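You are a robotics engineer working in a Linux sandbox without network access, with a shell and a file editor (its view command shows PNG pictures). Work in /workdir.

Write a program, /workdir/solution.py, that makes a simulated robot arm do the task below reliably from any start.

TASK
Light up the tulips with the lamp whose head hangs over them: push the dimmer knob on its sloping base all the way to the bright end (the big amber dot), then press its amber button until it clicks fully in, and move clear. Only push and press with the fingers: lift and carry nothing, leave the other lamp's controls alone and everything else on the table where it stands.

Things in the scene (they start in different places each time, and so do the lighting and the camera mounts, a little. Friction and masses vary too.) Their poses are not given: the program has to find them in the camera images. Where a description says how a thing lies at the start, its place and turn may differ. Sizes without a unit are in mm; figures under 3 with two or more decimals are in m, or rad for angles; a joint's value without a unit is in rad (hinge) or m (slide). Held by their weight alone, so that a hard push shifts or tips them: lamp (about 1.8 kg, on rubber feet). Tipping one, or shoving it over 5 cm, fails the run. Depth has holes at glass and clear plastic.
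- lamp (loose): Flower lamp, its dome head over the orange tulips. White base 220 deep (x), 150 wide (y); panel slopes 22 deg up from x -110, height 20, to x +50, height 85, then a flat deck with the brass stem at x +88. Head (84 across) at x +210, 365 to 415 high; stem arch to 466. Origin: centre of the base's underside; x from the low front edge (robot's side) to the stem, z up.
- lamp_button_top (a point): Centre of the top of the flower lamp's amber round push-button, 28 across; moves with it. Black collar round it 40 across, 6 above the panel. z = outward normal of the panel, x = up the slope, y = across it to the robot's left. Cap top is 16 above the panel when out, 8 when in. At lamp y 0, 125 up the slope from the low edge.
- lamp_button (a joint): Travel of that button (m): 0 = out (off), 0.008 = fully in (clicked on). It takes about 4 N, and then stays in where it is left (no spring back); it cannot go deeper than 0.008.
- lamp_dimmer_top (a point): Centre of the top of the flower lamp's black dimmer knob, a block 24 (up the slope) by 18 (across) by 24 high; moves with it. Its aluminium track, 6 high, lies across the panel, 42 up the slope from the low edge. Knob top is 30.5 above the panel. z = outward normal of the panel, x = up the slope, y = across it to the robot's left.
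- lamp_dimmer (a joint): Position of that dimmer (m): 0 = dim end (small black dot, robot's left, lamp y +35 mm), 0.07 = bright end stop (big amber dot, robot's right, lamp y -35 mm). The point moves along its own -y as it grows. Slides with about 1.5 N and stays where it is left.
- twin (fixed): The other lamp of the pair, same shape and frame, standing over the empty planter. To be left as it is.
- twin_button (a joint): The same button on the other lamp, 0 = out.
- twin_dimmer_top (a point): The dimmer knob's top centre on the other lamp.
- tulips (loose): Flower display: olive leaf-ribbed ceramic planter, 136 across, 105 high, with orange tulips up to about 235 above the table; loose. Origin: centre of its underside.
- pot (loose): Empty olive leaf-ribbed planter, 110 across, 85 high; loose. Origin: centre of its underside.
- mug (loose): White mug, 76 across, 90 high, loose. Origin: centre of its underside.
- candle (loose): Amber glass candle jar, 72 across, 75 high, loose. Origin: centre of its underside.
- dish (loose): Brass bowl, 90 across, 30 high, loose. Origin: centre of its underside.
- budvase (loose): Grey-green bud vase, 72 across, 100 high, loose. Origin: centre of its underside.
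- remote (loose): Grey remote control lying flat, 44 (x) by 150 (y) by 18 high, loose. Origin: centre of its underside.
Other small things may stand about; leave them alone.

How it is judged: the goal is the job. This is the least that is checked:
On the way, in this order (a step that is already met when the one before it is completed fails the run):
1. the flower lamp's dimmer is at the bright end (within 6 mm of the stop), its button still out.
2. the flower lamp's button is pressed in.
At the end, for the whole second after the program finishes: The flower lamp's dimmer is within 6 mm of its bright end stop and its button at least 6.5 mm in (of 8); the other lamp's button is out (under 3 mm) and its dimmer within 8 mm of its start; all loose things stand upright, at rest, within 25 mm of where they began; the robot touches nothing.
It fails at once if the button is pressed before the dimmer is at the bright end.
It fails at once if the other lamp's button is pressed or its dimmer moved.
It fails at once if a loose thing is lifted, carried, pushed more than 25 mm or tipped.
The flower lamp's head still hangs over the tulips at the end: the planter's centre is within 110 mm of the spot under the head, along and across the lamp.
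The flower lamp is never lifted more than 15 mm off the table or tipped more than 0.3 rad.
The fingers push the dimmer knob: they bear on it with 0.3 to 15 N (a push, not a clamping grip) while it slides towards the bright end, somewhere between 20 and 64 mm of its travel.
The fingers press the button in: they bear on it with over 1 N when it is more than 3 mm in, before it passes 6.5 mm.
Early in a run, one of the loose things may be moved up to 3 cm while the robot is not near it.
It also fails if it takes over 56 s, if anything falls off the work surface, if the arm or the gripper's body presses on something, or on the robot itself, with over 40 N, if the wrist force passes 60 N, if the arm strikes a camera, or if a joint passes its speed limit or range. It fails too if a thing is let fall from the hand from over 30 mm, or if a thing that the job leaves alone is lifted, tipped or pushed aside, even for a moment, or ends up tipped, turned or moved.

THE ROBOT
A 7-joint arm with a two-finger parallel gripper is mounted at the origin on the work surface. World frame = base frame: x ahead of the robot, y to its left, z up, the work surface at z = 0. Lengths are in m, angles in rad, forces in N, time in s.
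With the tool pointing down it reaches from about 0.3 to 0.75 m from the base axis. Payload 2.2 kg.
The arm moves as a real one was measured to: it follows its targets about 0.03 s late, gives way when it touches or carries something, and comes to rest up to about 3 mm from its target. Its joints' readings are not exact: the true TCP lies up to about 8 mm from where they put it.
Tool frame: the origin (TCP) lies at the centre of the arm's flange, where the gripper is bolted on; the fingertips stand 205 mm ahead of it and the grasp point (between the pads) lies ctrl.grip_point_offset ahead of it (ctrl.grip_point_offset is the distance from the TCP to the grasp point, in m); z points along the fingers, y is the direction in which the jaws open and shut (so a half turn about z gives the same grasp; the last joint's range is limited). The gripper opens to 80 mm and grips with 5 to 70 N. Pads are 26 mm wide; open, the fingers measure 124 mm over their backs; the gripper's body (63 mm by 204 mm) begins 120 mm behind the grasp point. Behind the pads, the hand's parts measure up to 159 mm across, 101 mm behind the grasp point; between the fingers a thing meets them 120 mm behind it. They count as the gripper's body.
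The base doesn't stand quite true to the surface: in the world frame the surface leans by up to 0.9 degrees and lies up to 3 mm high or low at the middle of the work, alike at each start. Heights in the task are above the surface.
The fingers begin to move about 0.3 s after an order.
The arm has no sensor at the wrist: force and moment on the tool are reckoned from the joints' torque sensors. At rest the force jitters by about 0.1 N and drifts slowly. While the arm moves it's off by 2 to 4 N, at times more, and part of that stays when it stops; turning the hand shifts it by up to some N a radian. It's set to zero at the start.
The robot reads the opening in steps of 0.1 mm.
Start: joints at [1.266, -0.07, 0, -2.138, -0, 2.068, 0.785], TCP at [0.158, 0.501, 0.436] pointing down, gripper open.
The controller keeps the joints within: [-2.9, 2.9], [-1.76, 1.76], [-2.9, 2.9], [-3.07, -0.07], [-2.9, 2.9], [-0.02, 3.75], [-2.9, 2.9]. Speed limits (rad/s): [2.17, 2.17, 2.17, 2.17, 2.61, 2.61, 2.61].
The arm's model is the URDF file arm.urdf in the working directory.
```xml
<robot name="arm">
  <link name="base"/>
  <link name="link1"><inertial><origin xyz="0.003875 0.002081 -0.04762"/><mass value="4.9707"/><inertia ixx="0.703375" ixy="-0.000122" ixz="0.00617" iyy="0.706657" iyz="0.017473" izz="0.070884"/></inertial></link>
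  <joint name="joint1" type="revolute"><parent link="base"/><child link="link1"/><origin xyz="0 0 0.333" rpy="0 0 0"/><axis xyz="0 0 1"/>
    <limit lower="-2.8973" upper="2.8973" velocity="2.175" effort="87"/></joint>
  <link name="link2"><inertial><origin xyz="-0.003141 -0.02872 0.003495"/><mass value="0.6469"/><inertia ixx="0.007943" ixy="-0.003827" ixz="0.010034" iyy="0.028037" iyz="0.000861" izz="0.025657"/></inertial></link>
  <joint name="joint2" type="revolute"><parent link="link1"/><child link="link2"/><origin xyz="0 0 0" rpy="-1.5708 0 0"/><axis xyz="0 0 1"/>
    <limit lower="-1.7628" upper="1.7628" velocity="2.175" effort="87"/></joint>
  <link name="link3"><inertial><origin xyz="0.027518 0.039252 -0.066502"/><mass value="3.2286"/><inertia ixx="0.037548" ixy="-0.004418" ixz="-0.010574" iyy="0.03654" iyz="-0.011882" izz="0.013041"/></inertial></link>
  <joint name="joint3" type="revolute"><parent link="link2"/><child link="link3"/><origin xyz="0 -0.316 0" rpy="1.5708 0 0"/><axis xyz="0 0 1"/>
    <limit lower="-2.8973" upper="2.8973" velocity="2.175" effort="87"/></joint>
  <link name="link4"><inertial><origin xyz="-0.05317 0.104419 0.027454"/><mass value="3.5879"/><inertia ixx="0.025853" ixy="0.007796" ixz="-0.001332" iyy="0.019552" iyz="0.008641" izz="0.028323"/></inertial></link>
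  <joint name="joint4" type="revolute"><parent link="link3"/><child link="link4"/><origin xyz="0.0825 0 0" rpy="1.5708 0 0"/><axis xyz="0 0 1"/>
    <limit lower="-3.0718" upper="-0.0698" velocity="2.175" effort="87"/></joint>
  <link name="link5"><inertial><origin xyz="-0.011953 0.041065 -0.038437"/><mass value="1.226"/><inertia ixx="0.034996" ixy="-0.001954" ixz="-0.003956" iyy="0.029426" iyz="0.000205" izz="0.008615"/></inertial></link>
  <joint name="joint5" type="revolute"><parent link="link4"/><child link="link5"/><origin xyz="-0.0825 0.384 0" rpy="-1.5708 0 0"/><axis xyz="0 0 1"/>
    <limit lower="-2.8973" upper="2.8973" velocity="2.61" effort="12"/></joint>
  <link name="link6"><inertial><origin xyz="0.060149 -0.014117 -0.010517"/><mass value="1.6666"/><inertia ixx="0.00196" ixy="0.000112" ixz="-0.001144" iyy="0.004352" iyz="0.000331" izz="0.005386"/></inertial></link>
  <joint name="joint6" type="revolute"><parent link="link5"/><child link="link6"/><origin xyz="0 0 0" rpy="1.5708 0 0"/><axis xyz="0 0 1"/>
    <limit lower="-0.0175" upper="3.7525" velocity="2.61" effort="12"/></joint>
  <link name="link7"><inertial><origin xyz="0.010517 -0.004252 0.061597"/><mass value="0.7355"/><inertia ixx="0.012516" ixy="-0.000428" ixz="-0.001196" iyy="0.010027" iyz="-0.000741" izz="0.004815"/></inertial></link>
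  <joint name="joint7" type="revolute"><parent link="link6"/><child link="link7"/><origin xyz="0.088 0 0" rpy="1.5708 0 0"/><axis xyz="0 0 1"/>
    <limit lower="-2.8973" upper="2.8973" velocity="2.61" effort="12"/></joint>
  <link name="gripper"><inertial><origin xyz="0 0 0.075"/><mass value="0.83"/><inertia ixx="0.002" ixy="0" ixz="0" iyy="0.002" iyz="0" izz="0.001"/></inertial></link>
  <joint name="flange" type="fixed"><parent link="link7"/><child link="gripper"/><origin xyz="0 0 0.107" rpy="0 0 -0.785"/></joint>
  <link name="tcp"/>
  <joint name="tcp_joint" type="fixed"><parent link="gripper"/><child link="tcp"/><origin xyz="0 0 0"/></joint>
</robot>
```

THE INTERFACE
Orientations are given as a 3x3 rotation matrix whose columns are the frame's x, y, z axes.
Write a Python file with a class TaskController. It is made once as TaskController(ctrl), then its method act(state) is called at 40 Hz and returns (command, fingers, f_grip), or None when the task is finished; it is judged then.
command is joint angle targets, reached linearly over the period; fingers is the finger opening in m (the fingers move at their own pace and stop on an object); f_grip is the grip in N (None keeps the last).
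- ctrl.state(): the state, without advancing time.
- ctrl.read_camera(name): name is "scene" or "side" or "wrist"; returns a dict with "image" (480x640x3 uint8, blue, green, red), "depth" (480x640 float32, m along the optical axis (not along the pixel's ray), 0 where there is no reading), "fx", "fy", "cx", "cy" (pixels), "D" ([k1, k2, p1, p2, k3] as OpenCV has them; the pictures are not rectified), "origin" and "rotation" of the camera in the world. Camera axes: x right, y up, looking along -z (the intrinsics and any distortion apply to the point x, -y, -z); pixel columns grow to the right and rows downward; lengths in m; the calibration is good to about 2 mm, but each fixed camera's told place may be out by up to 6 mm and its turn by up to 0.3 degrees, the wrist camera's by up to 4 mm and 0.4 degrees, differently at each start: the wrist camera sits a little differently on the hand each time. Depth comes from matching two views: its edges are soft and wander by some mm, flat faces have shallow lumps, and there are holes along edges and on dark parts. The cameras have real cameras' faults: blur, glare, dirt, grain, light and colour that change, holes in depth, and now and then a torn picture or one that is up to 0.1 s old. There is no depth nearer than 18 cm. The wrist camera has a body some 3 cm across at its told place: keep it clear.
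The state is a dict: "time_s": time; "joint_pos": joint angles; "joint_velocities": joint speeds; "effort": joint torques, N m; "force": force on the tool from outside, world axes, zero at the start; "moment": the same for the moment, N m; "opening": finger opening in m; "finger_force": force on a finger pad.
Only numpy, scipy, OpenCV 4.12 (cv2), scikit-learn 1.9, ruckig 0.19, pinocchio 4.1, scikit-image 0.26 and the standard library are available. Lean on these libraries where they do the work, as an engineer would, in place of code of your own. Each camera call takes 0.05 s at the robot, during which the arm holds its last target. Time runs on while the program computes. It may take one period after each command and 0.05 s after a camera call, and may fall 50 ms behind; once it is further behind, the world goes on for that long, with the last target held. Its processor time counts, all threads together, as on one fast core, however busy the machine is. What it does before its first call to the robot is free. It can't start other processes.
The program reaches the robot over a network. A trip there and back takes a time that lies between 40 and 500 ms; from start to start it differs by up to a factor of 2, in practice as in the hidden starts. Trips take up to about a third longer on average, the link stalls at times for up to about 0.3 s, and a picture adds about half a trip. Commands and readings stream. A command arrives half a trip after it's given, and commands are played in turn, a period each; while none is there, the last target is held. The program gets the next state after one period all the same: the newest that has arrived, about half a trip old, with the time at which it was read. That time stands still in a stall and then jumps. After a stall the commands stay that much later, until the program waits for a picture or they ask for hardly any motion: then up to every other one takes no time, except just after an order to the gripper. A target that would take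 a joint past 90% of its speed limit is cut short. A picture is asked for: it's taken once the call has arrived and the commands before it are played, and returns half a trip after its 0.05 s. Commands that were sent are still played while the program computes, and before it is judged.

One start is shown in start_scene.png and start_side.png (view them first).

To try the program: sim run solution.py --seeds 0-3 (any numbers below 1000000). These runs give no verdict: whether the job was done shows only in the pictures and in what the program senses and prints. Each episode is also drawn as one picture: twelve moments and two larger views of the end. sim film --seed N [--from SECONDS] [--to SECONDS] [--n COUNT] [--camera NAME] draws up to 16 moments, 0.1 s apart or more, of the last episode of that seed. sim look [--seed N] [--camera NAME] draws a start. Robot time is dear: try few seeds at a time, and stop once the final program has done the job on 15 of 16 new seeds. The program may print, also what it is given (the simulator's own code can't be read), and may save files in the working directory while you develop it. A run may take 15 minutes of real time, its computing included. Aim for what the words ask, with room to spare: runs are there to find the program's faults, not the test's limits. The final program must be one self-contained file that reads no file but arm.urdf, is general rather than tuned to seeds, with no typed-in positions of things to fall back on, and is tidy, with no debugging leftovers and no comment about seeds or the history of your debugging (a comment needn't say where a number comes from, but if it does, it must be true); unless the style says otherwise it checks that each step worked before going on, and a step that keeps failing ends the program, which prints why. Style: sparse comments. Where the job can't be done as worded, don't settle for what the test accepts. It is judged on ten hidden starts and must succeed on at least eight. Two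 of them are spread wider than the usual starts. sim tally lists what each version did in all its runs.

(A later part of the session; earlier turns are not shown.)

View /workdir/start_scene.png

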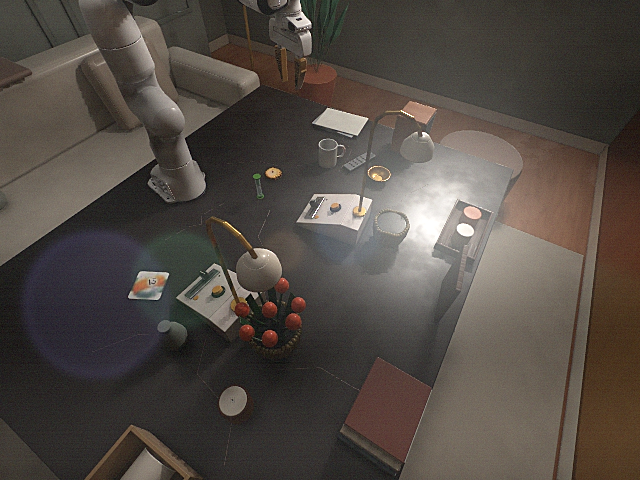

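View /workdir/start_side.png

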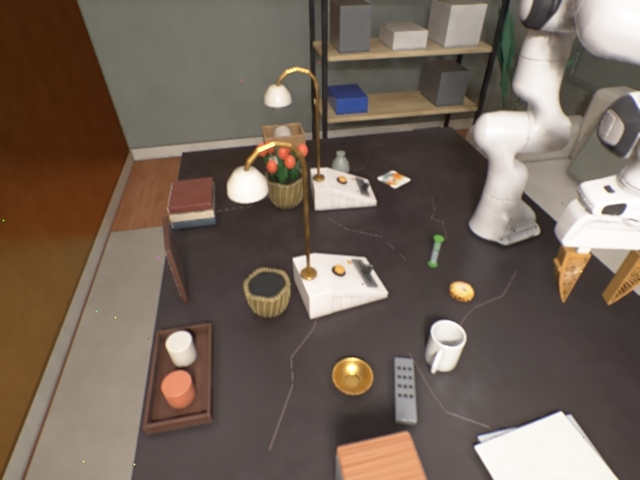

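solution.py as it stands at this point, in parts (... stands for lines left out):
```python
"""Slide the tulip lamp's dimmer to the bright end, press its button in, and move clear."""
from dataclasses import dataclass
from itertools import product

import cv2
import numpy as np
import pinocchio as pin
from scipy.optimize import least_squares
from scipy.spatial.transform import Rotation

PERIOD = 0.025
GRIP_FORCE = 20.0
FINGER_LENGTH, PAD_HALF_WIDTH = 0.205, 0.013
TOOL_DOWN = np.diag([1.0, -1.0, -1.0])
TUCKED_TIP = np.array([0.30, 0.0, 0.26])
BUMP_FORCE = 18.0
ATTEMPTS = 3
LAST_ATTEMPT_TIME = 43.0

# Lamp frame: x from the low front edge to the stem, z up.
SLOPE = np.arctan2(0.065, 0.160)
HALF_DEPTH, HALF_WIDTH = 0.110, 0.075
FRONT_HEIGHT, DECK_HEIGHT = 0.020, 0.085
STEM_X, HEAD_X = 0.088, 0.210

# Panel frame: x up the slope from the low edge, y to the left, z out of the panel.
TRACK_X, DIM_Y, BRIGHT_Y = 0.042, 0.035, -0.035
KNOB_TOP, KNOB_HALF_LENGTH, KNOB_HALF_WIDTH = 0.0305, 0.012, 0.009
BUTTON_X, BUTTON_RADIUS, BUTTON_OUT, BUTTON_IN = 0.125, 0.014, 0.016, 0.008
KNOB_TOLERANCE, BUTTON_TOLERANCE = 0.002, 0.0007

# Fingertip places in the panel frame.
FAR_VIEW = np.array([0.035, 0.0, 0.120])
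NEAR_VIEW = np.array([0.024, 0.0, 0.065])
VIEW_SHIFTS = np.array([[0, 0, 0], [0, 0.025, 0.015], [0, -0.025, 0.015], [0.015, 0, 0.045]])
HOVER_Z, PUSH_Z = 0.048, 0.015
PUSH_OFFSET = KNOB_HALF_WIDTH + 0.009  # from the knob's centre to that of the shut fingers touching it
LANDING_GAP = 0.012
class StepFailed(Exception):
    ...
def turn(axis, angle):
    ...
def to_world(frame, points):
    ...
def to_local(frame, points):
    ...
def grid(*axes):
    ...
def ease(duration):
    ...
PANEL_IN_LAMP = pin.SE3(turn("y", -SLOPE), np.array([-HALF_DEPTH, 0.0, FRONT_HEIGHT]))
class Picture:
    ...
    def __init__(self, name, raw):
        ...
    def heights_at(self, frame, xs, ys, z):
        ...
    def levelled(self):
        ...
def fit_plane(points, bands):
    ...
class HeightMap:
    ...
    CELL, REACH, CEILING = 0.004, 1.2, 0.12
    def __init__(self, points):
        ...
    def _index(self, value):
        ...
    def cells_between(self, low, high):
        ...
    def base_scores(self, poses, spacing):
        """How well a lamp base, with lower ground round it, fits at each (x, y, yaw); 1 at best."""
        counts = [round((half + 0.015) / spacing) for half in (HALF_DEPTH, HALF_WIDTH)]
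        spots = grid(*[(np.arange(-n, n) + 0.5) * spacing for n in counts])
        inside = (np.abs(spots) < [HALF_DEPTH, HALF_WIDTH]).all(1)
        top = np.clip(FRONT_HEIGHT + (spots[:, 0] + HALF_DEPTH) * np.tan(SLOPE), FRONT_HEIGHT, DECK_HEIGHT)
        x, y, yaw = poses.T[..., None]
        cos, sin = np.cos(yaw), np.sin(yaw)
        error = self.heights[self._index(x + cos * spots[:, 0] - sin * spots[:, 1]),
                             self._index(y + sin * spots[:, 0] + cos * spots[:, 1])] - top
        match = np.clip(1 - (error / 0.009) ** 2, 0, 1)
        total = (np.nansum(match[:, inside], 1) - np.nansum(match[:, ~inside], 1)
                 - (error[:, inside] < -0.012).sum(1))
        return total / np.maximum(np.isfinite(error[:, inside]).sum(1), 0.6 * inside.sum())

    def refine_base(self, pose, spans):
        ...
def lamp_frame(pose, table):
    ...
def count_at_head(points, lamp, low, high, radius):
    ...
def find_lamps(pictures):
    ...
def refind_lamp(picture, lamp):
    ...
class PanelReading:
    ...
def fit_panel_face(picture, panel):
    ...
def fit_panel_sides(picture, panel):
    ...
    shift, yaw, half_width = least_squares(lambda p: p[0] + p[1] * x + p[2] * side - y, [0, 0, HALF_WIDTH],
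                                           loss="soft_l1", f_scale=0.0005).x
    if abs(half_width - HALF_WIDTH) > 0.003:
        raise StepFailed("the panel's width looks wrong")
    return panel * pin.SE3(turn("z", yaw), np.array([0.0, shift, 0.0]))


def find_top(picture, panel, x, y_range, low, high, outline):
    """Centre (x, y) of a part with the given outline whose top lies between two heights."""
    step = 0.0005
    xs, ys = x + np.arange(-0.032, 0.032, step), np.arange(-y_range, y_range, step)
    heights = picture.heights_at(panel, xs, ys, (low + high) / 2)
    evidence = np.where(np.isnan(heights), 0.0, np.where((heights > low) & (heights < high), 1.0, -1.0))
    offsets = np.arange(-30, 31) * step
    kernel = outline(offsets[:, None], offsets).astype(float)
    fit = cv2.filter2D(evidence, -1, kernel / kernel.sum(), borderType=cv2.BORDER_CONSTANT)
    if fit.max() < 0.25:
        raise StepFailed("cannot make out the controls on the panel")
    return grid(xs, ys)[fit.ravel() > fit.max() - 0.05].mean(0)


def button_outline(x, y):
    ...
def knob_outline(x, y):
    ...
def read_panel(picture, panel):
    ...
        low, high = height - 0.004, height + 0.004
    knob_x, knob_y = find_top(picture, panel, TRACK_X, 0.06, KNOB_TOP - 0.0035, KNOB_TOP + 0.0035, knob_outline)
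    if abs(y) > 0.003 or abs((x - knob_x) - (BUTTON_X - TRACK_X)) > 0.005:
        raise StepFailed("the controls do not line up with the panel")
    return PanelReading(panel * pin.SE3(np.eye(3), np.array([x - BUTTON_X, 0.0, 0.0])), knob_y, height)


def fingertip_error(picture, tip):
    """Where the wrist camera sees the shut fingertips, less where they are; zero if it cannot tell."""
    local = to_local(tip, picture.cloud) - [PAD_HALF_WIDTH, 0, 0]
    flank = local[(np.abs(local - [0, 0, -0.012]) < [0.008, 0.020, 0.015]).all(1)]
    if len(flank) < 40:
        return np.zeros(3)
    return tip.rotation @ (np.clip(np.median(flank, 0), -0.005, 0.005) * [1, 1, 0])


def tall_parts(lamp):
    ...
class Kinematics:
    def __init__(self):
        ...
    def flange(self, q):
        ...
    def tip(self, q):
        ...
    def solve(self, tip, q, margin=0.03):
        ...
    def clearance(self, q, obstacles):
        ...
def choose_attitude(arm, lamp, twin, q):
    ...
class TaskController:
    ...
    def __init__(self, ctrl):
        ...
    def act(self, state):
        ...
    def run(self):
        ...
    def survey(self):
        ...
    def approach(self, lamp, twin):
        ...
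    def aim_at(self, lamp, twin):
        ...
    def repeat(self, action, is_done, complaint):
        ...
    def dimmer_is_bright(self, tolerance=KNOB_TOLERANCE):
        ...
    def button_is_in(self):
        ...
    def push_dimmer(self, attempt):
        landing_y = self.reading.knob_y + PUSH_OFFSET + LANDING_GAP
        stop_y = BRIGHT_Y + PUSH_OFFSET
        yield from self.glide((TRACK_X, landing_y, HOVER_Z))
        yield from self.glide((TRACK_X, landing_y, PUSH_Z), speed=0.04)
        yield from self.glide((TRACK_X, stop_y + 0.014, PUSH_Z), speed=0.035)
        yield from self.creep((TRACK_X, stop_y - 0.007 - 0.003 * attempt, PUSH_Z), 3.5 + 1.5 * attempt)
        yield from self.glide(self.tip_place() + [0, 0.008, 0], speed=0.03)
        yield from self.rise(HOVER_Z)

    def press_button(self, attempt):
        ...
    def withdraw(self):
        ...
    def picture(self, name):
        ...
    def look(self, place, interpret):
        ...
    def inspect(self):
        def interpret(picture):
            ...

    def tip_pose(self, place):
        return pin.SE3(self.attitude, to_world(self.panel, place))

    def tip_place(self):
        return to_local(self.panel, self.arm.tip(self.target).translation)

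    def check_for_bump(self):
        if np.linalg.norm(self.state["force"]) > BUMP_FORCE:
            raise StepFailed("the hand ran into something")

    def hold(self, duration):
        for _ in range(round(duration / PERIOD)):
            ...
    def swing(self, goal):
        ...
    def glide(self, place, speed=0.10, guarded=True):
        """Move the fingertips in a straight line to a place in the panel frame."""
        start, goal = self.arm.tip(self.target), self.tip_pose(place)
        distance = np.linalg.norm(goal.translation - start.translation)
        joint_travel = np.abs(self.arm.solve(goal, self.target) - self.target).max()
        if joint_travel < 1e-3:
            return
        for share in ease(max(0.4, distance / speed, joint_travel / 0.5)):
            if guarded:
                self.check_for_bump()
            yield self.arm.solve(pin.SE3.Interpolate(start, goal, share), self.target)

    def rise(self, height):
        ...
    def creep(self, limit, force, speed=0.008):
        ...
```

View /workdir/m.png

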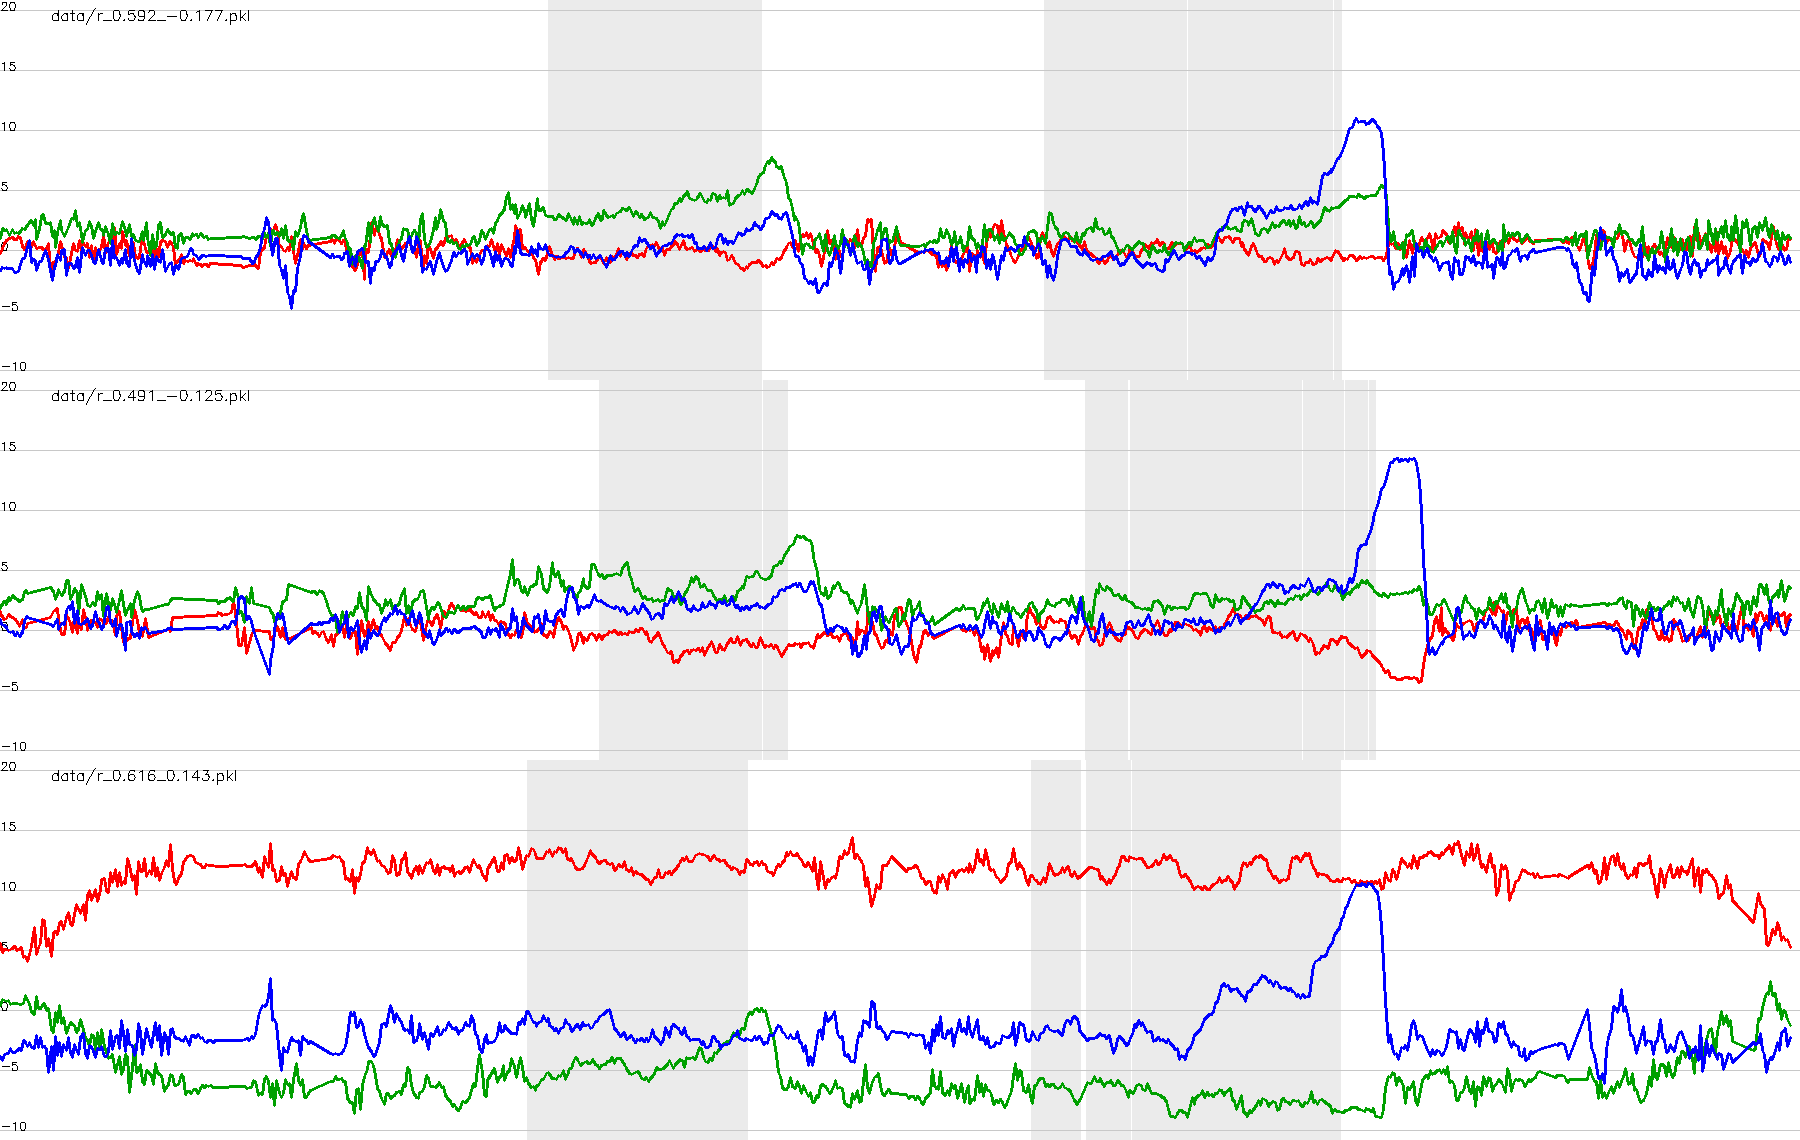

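```bash
cd /workdir; cat > t3.py <<'E'
from solution import *
import pickle,glob,os,sys
o=[]
for f in sorted(glob.glob('data/r_*'),key=os.path.getmtime)[-int(sys.argv[1]):]:
    d=pickle.load(open(f,'rb'));row=[]
    for (n,w),F in zip(d['pics'][-2:],d['frames'][-2:]):
        pic=Picture(n,w);fr=pin.SE3(F);r=read_panel(pic,fr)
        xs=np.arange(.17,-.015,-.0005);ys=np.arange(.09,-.09,-.0005)
        px=cv2.projectPoints(to_local(pic.pose,to_world(fr,grid(xs,ys,[KNOB_TOP]))),np.zeros(3),np.zeros(3),pic.matrix,pic.distortion)[0].reshape(len(xs),len(ys),2).astype(np.float32)
        im=cv2.remap(w['image'],px,None,cv2.INTER_LINEAR)
        k=abs(ys-r.knob_y)<.005;pr=im[abs(xs-TRACK_X)<.008].mean((0,2))[k];pr=np.clip(pr-(pr.max()+pr.min())/2,0,None)
        print(f,'stripe',(pr@ys[k]/pr.sum()).round(4),'depth',r.knob_y.round(4),find_top(pic,fr,TRACK_X,.06,.027,.034,knob_outline).round(4),fr.translation.round(4))
        H=pic.heights_at(fr,xs,ys,0.)
        row+=[im,cv2.applyColorMap(np.nan_to_num(np.clip((H+.005)/.04*255,0,255)).astype(np.uint8),cv2.COLORMAP_TURBO)]
    o.append(np.hstack(row))
cv2.imwrite('m.png',np.vstack(o))
E
python t3.py 3
```

View /workdir/m.png

View /workdir/pics/film_14_22.png

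```text
data/r_0.592_-0.177.pkl stripe -0.0352 depth -0.0341 [ 0.0428 -0.0341] [ 0.5109 -0.2472  0.026 ]
data/r_0.592_-0.177.pkl stripe -0.0352 depth -0.0342 [ 0.043  -0.0342] [ 0.5108 -0.2473  0.026 ]
data/r_0.491_-0.125.pkl stripe -0.0351 depth -0.0341 [ 0.0428 -0.0341] [ 0.3961 -0.1451  0.0208]
data/r_0.491_-0.125.pkl stripe -0.0351 depth -0.0341 [ 0.0431 -0.0341] [ 0.3959 -0.1451  0.0207]
data/r_0.616_0.143.pkl stripe -0.0353 depth -0.0342 [ 0.0429 -0.0342] [0.5386 0.2146 0.0212]
data/r_0.616_0.143.pkl stripe -0.0353 depth -0.0344 [ 0.0469 -0.0344] [0.5355 0.2172 0.0196]
```

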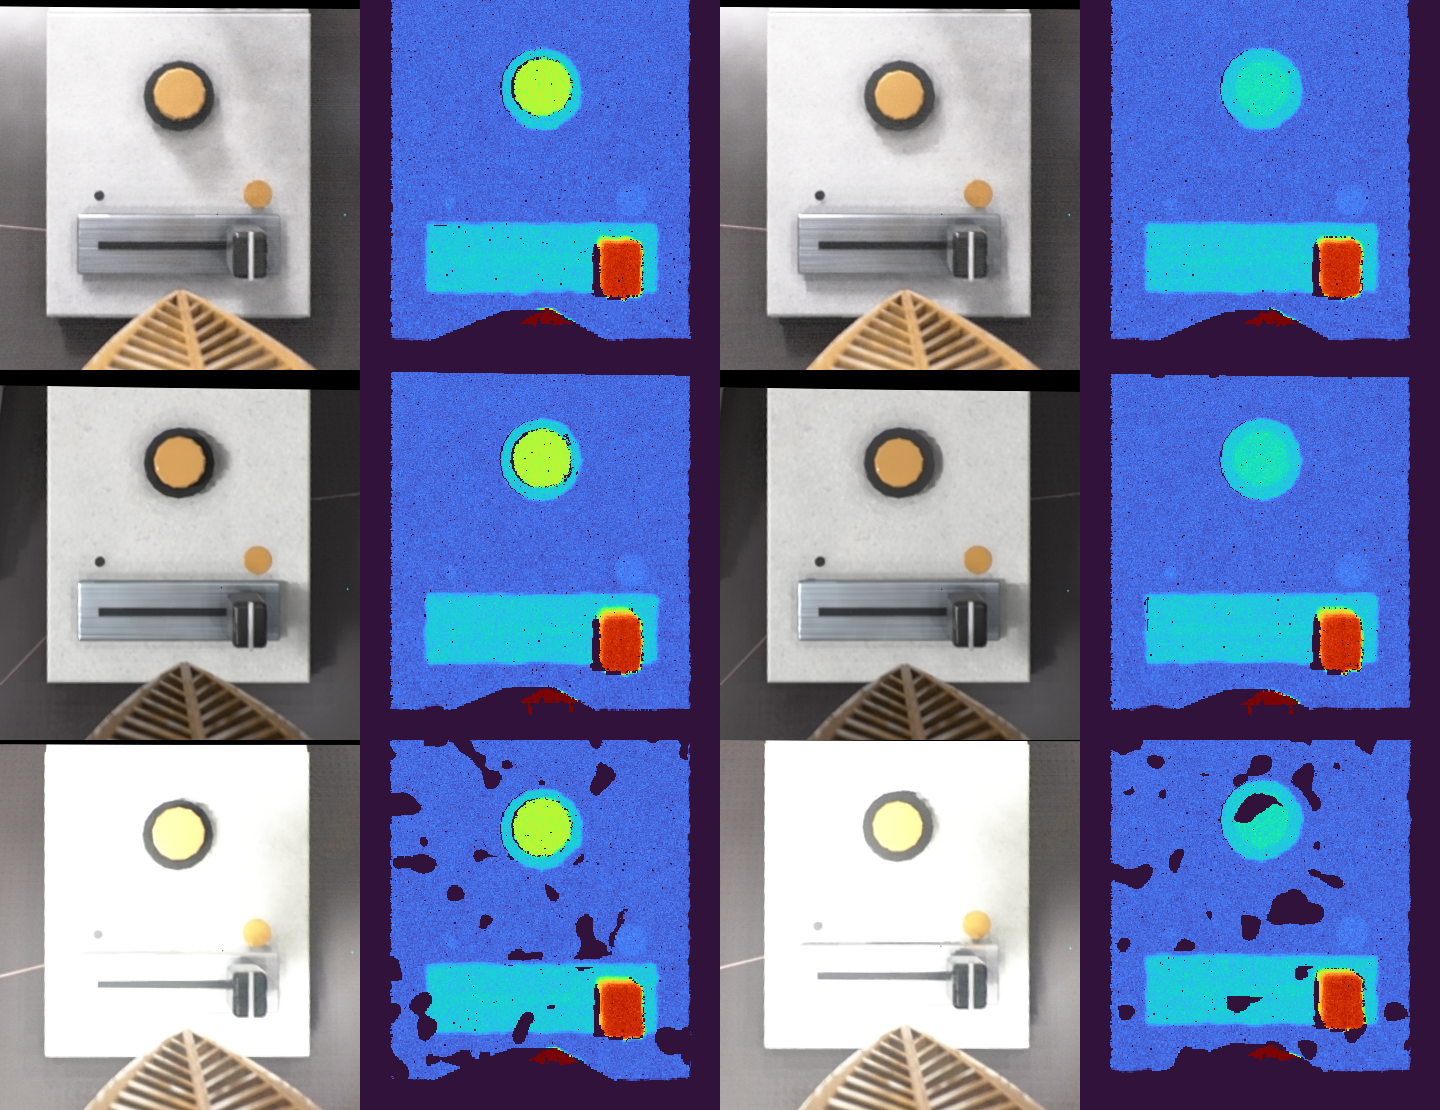

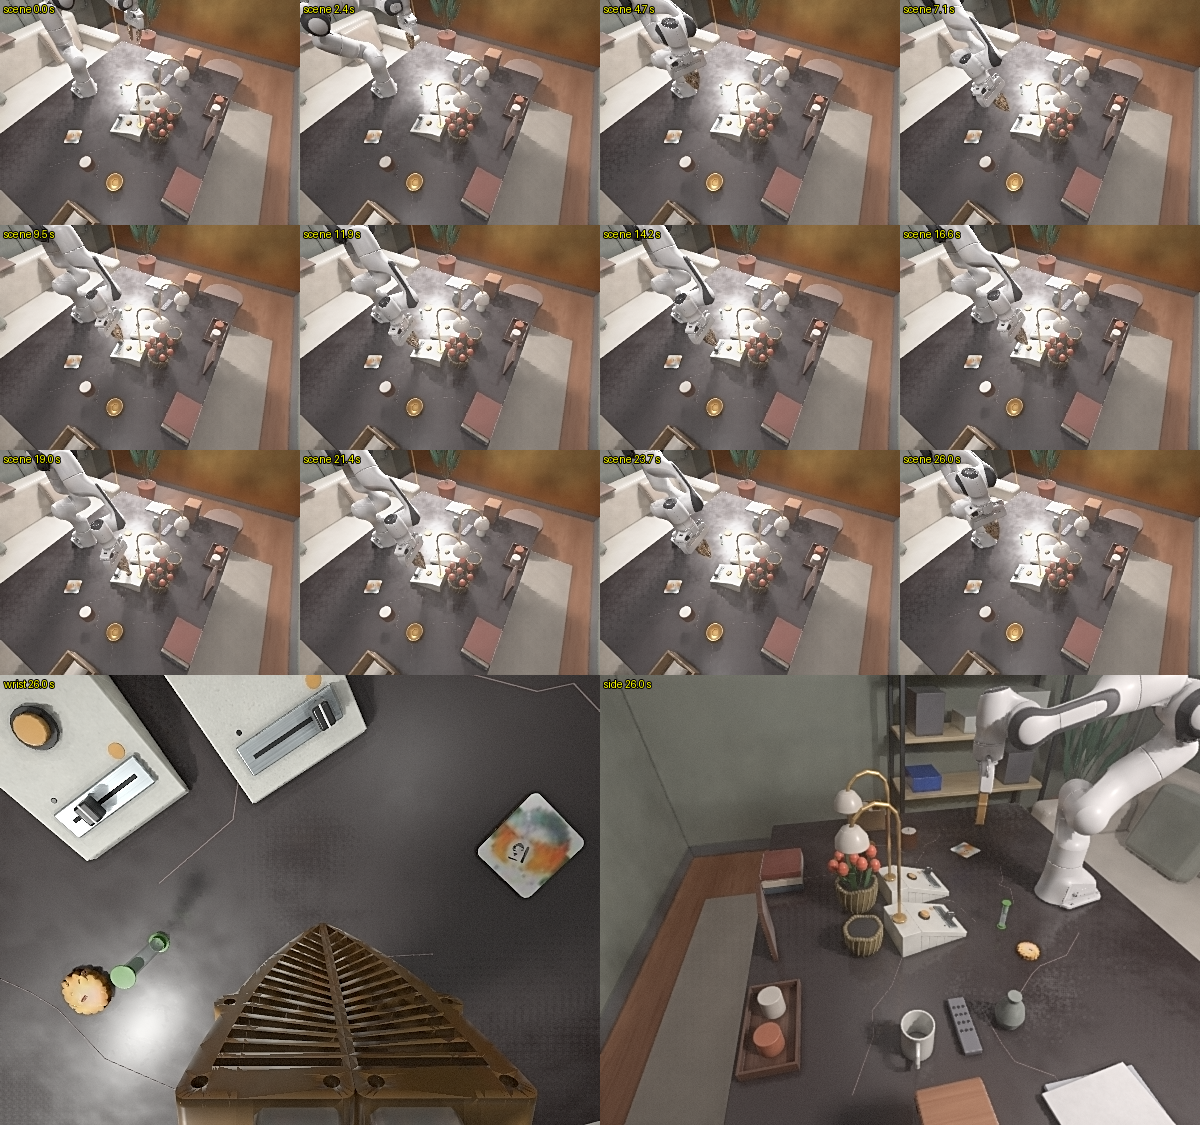

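```bash
cd /workdir; python - <<'E'
s=open('solution.py').read()
def R(a,b):
    global s
    assert s.count(a)==1,a
    s=s.replace(a,b)
R("from dataclasses","from collections import deque\nfrom dataclasses")
R("BUMP_FORCE = 18.0","BUMP_FORCE, BUMP_WINDOW = 14.0, 0.5")
R("BUTTON_X, BUTTON_RADIUS, BUTTON_OUT, BUTTON_IN = 0.125, 0.014, 0.016, 0.008\n","BUTTON_X, BUTTON_OUT, BUTTON_IN = 0.125, 0.016, 0.008\nCOLLAR_TOP, COLLAR_RADIUS = 0.006, 0.020\n")
R("0.002, 0.0007","0.0025, 0.0007")
R("0.6 * inside.sum()","0.4 * inside.sum()")
a=s.index("def find_top");b=s.index("def fingertip_error")
s=s[:a]+'''def find_part(picture, panel, x, top, band, outline):
    """Centre (x, y) of a raised part near x, given its outline at height top and its band of heights."""
    step = 0.0005
    xs, ys = x + np.arange(-0.042, 0.042, step), np.arange(-0.06, 0.06, step)
    heights = picture.heights_at(panel, xs, ys, top)
    evidence = np.where(np.isnan(heights), 0.0, np.where((heights > band[0]) & (heights < band[1]), 1.0, -1.0))
    offsets = np.arange(-40, 41) * step
    kernel = outline(offsets[:, None], offsets).astype(float)
    fit = cv2.filter2D(evidence, -1, kernel / kernel.sum(), borderType=cv2.BORDER_CONSTANT)
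    if fit.max() < 0.25:
        raise StepFailed("cannot make out the controls on the panel")
    return grid(xs, ys)[fit.ravel() > fit.max() - 0.03].mean(0)


def collar_outline(x, y):
    return np.hypot(x, y) < COLLAR_RADIUS


def knob_outline(x, y):
    return (np.abs(x) < KNOB_HALF_LENGTH) & (np.abs(y) < KNOB_HALF_WIDTH)


def read_panel(picture, panel):
    for _ in range(2):
        panel = fit_panel_sides(picture, fit_panel_face(picture, panel))
    x, y = find_part(picture, panel, BUTTON_X, COLLAR_TOP, (COLLAR_TOP / 2, BUTTON_OUT + 0.004), collar_outline)
    panel = panel * pin.SE3(np.eye(3), np.array([x - BUTTON_X, 0.0, 0.0]))
    knob_x, knob_y = find_part(picture, panel, TRACK_X, KNOB_TOP, (KNOB_TOP - 0.003, KNOB_TOP + 0.003), knob_outline)
    if abs(y) > 0.003 or abs(knob_x - TRACK_X) > 0.005:
        raise StepFailed("the controls do not line up with the panel")
    patch = np.linspace(-0.008, 0.008, 25)
    cap = picture.heights_at(panel, BUTTON_X + patch, patch, (BUTTON_IN + BUTTON_OUT) / 2)
    if np.isfinite(cap).mean() < 0.1:
        raise StepFailed("no depth on the button")
    return PanelReading(panel, knob_y, np.nanmedian(cap))


'''+s[b:]
a=s.index("    def check_for_bump");b=s.index("    def hold")
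s=s[:a]+s[b:]
a=s.index("    def swing");b=s.index("    def glide")
s=s[:a]+'''    def guard(self, targets):
        """Pass targets on unless the resistance jumps; the force reading's offset wanders too far to use it raw."""
        forces = deque(maxlen=round(BUMP_WINDOW / PERIOD))
        for target in targets:
            step = self.arm.tip(target).translation - self.arm.tip(self.target).translation
            forces.append(np.array(self.state["force"]))
            if (forces[0] - forces[-1]) @ step > BUMP_FORCE * np.linalg.norm(step):
                raise StepFailed("the hand ran into something")
            yield target

    def swing(self, goal):
        start = self.target
        shares = ease(0.7 + np.abs(goal - start).max() / 0.9)
        yield from self.guard(start + share * (goal - start) for share in shares)

'''+s[b:]
R('''        for share in ease(max(0.4, distance / speed, joint_travel / 0.5)):
            if guarded:
                self.check_for_bump()
            yield self.arm.solve(pin.SE3.Interpolate(start, goal, share), self.target)
''','''        shares = ease(max(0.4, distance / speed, joint_travel / 0.5))
        targets = (self.arm.solve(pin.SE3.Interpolate(start, goal, share), self.target) for share in shares)
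        yield from self.guard(targets) if guarded else targets
''')
R("[0, 0.008, 0], speed=0.03)","[0, 0.010, 0], speed=0.03, guarded=False)")
R("stop_y - 0.007","stop_y - 0.008")
open('solution.py','w').write(s)
E
python t3.py 3
cat > t4.py <<'E'
import solution as S
from solution import *
import pickle,glob
rng=np.random.default_rng(0)
for f in glob.glob('data/cap*')+glob.glob('data/v_*'):
    d=pickle.load(open(f,'rb'));print([l.translation[:2].round(3) for l in find_lamps([Picture(n,d[n]) for n in('scene','side')])])
for f in glob.glob('data/r_*'):
    d=pickle.load(open(f,'rb'));P=[Picture(*p) for p in d['pics']];l,_=find_lamps(P[:2]);F=pin.SE3(d['frames'][0]);E=[]
    for a in np.arange(8)*np.pi/4:
        l2=refind_lamp(P[2],l*pin.SE3(turn('z',rng.uniform(-.2,.2)),.035*np.array([np.cos(a),np.sin(a),0])))
        r=read_panel(P[3],l2*PANEL_IN_LAMP);E.append(np.r_[pin.log6(F.actInv(l2*PANEL_IN_LAMP)).vector[[0,1,5]],pin.log6(F.actInv(r.frame)).vector[[0,1,5]]])
    print(f,np.abs(E).max(0).round(4))
class K(TaskController):
    def survey(s):
        yield s.target
        return s.l,s.t
    def look(s,p,f):
        yield from s.glide(p); yield from s.hold(.6); return s.l
    def inspect(s):
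        yield from s.look(NEAR_VIEW,None); s.reading=PanelReading(s.panel,.035 if s.reading is None else -.035,.008)
msg=[];S.print=msg.append
res=[]
for i in range(200):
    while 1:
        ps=[]
        for k in range(2):
            r,b=rng.uniform(.42,.74),rng.uniform(-.75,.7);ps.append([r*np.cos(b),r*np.sin(b),rng.uniform(-1,1)])
        L=[lamp_frame(p,np.zeros(3)) for p in ps]
        g=grid(np.linspace(-.11,.28,20),np.linspace(-.075,.075,8),[0]);q=to_local(L[1],to_world(L[0],g))
        if not((q[:,0]>-.2)&(q[:,0]<.37)&(abs(q[:,1])<.1)).any():break
    c=K(None);c.l,c.t=L;q=np.array([1.266,-.07,0,-2.138,0,2.068,.785]);Q=[]
    while (r:=c.act(dict(joint_pos=q,force=np.zeros(3),time_s=len(Q)/40))) is not None: q=r[0];Q.append(q)
    Q=np.array(Q);ob=np.vstack([tall_parts(l) for l in L])
    cl=min(c.arm.clearance(q,ob) for q in Q[::5]);v=np.abs(np.diff(Q,axis=0)).max()*40
    tp=np.array([c.arm.tip(q).translation for q in Q[::4]]);lo=to_local(L[0],tp);z=tp[(lo[:,0]<-.13)|(abs(lo[:,1])>.08),2].min()
    res.append((cl,v,z,len(Q)/40))
    if cl<.025 or v>1.7 or z<.125 or not msg[-1].startswith('Done'): print(np.round(ps,2).tolist(),np.round(res[-1],3),msg[-1][:50])
print(np.percentile(res,[0,5,50,100],axis=0).round(3))
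E
python t4.py
```

```text
[array([0.605, 0.256]), array([ 0.544, -0.2  ])]
[array([ 0.584, -0.285]), array([0.468, 0.124])]
[array([ 0.574, -0.269]), array([0.515, 0.309])]
[array([ 0.575, -0.221]), array([0.408, 0.217])]
[array([0.456, 0.241]), array([ 0.539, -0.193])]
[array([0.604, 0.067]), array([ 0.535, -0.12 ])]
[array([ 0.592, -0.177]), array([0.633, 0.191])]
[array([ 0.471, -0.25 ]), array([0.576, 0.197])]
[array([0.611, 0.147]), array([ 0.577, -0.238])]
[array([0.625, 0.124]), array([ 0.513, -0.157])]
[array([ 0.491, -0.125]), array([0.507, 0.09 ])]
data/r_0.491_-0.125.pkl [0.007  0.0007 0.0101 0.     0.0002 0.0019]
data/r_0.592_-0.177.pkl [0.0074 0.0009 0.0158 0.0005 0.0001 0.0013]
data/r_0.616_0.143.pkl [0.0073 0.0035 0.0221 0.0002 0.0002 0.0016]
[[0.37, 0.29, 0.78], [0.68, -0.04, -0.54]] [1.4000e-02 9.1200e-01 1.8600e-01 2.4275e+01] Done: the dimmer is at the bright end and the butt
[[0.68, 0.04, -0.42], [0.5, 0.23, 0.25]] [0.235 1.072 0.231 3.575] Stopped: no safe way for the hand to reach the con
[[0.65, -0.32, 0.02], [0.37, -0.21, 0.77]] [0.058 1.245 0.231 4.35 ] Stopped: no safe way for the hand to reach the con
[[0.64, 0.12, 0.22], [0.41, -0.17, 0.15]] [1.8000e-02 1.0580e+00 1.5200e-01 2.5425e+01] Done: the dimmer is at the bright end and the butt
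[[0.71, -0.13, -0.67], [0.6, 0.36, -0.9]] [1.000e-02 1.156e+00 1.630e-01 2.590e+01] Done: the dimmer is at the bright end and the butt
[[0.41, 0.16, 0.64], [0.52, -0.17, -0.45]] [0.124 1.023 0.231 3.425] Stopped: no safe way for the hand to reach the con
[[0.42, -0.02, -0.63], [0.62, 0.38, 0.92]] [0.116 1.077 0.231 3.6  ] Stopped: no safe way for the hand to reach the con
[[0.35, -0.31, -0.13], [0.66, 0.09, -0.35]] [1.400e-02 1.306e+00 2.010e-01 2.685e+01] Done: the dimmer is at the bright end and the butt
[[0.37, -0.27, 0.07], [0.43, 0.19, -0.95]] [1.4000e-02 1.2870e+00 2.0800e-01 2.7125e+01] Done: the dimmer is at the bright end and the butt
[[0.44, 0.15, 0.34], [0.47, -0.29, 0.33]] [0.151 0.997 0.231 3.375] Stopped: no safe way for the hand to reach the con
[[0.43, -0.19, -0.09], [0.68, 0.13, -0.45]] [1.400e-02 1.240e+00 1.830e-01 2.555e+01] Done: the dimmer is at the bright end and the butt
[[0.64, -0.11, -0.0], [0.4, 0.27, -0.6]] [1.7000e-02 1.1750e+00 1.5200e-01 2.6025e+01] Done: the dimmer is at the bright end and the butt
[[0.44, 0.09, 0.43], [0.49, -0.23, -0.18]] [0.13  1.078 0.231 3.6  ] Stopped: no safe way for the hand to reach the con
[[0.66, 0.01, 0.64], [0.51, -0.33, 0.28]] [2.2000e-02 1.1440e+00 1.7000e-01 2.6575e+01] Done: the dimmer is at the bright end and the butt
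[[0.39, -0.26, 0.04], [0.6, 0.0, 0.23]] [1.4000e-02 1.2860e+00 2.0100e-01 2.6775e+01] Done: the dimmer is at the bright end and the butt
[[0.69, -0.06, -0.75], [0.63, 0.29, -0.73]] [0.328 1.109 0.231 3.725] Stopped: no safe way for the hand to reach the con
[[0.34, -0.29, -0.57], [0.43, 0.18, -0.7]] [0.106 1.277 0.231 4.6  ] Stopped: no safe way for the hand to reach the con
[[0.41, 0.14, 0.58], [0.56, -0.47, 0.63]] [0.114 1.037 0.231 3.475] Stopped: no safe way for the hand to reach the con
[[0.43, 0.19, 0.27], [0.71, -0.16, -0.14]] [1.400e-02 9.360e-01 1.810e-01 2.455e+01] Done: the dimmer is at the bright end and the butt
[[0.59, 0.44, -0.99], [0.43, 0.1, -0.56]] [0.217 0.912 0.231 2.875] Stopped: no safe way for the hand to reach the con
[[0.35, -0.29, 0.06], [0.49, 0.09, -0.41]] [1.400e-02 1.299e+00 2.100e-01 2.735e+01] Done: the dimmer is at the bright end and the butt
[[0.56, -0.13, 0.05], [0.35, 0.25, -0.58]] [1.8000e-02 1.1900e+00 1.7000e-01 2.6075e+01] Done: the dimmer is at the bright end and the butt
[[0.52, -0.03, -0.95], [0.42, 0.2, 0.35]] [8.000e-03 1.206e+00 1.890e-01 2.710e+01] Done: the dimmer is at the bright end and the butt
[[0.4, 0.15, 0.25], [0.6, 0.41, -0.16]] [0.106 0.98  0.231 3.3  ] Stopped: no safe way for the hand to reach the con
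[[0.44, 0.11, -0.02], [0.6, -0.32, -0.64]] [0.132 1.008 0.231 3.375] Stopped: no safe way for the hand to reach the con
[[0.46, -0.08, -0.0], [0.52, 0.25, -0.01]] [1.4000e-02 1.1800e+00 1.7800e-01 2.5225e+01] Done: the dimmer is at the bright end and the butt
[[0.51, 0.0, -0.76], [0.53, 0.39, -0.89]] [1.100e-02 1.195e+00 2.110e-01 2.690e+01] Done: the dimmer is at the bright end and the butt
[[0.44, -0.11, -0.63], [0.65, 0.12, 0.01]] [1.400e-02 1.157e+00 2.070e-01 2.530e+01] Done: the dimmer is at the bright end and the butt
[[0.43, -0.06, 0.37], [0.58, 0.41, -0.23]] [0.11  1.204 0.231 4.075] Stopped: no safe way for the hand to reach the con
[[0.39, 0.27, 0.55], [0.55, -0.3, -0.12]] [1.4000e-02 9.1200e-01 1.8400e-01 2.4325e+01] Done: the dimmer is at the bright end and the butt
[[0.42, -0.07, -0.55], [0.55, 0.27, 0.49]] [0.107 1.124 0.231 3.775] Stopped: no safe way for the hand to reach the con
[[0.42, -0.14, -0.21], [0.5, 0.19, 0.79]] [0.129 1.213 0.231 4.125] Stopped: no safe way for the hand to reach the con
[[0.34, -0.28, -0.83], [0.45, 0.16, 0.33]] [0.123 1.267 0.231 4.45 ] Stopped: no safe way for the hand to reach the con
[[0.65, 0.17, 0.2], [0.42, -0.06, 0.1]] [0.146 1.032 0.231 3.45 ] Stopped: no safe way for the hand to reach the con
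[[0.35, -0.27, -0.49], [0.56, 0.01, -0.39]] [0.125 1.273 0.231 4.525] Stopped: no safe way for the hand to reach the con
[[0.39, 0.18, 0.63], [0.63, 0.06, 0.91]] [0.112 0.977 0.231 3.325] Stopped: no safe way for the hand to reach the con
[[8.0000e-03 9.1200e-01 1.5100e-01 2.8750e+00]
 [1.4000e-02 9.7600e-01 1.5200e-01 3.6000e+00]
 [5.3000e-02 1.1920e+00 1.7900e-01 2.6038e+01]
 [3.2800e-01 1.3110e+00 2.3100e-01 2.9675e+01]]
Traceback (most recent call last):
  File "/workdir/t3.py", line 12, in <module>
    print(f,'stripe',(pr@ys[k]/pr.sum()).round(4),'depth',r.knob_y.round(4),find_top(pic,fr,TRACK_X,.06,.027,.034,knob_outline).round(4),fr.translation.round(4))
                                                                            ^^^^^^^^
NameError: name 'find_top' is not defined
```

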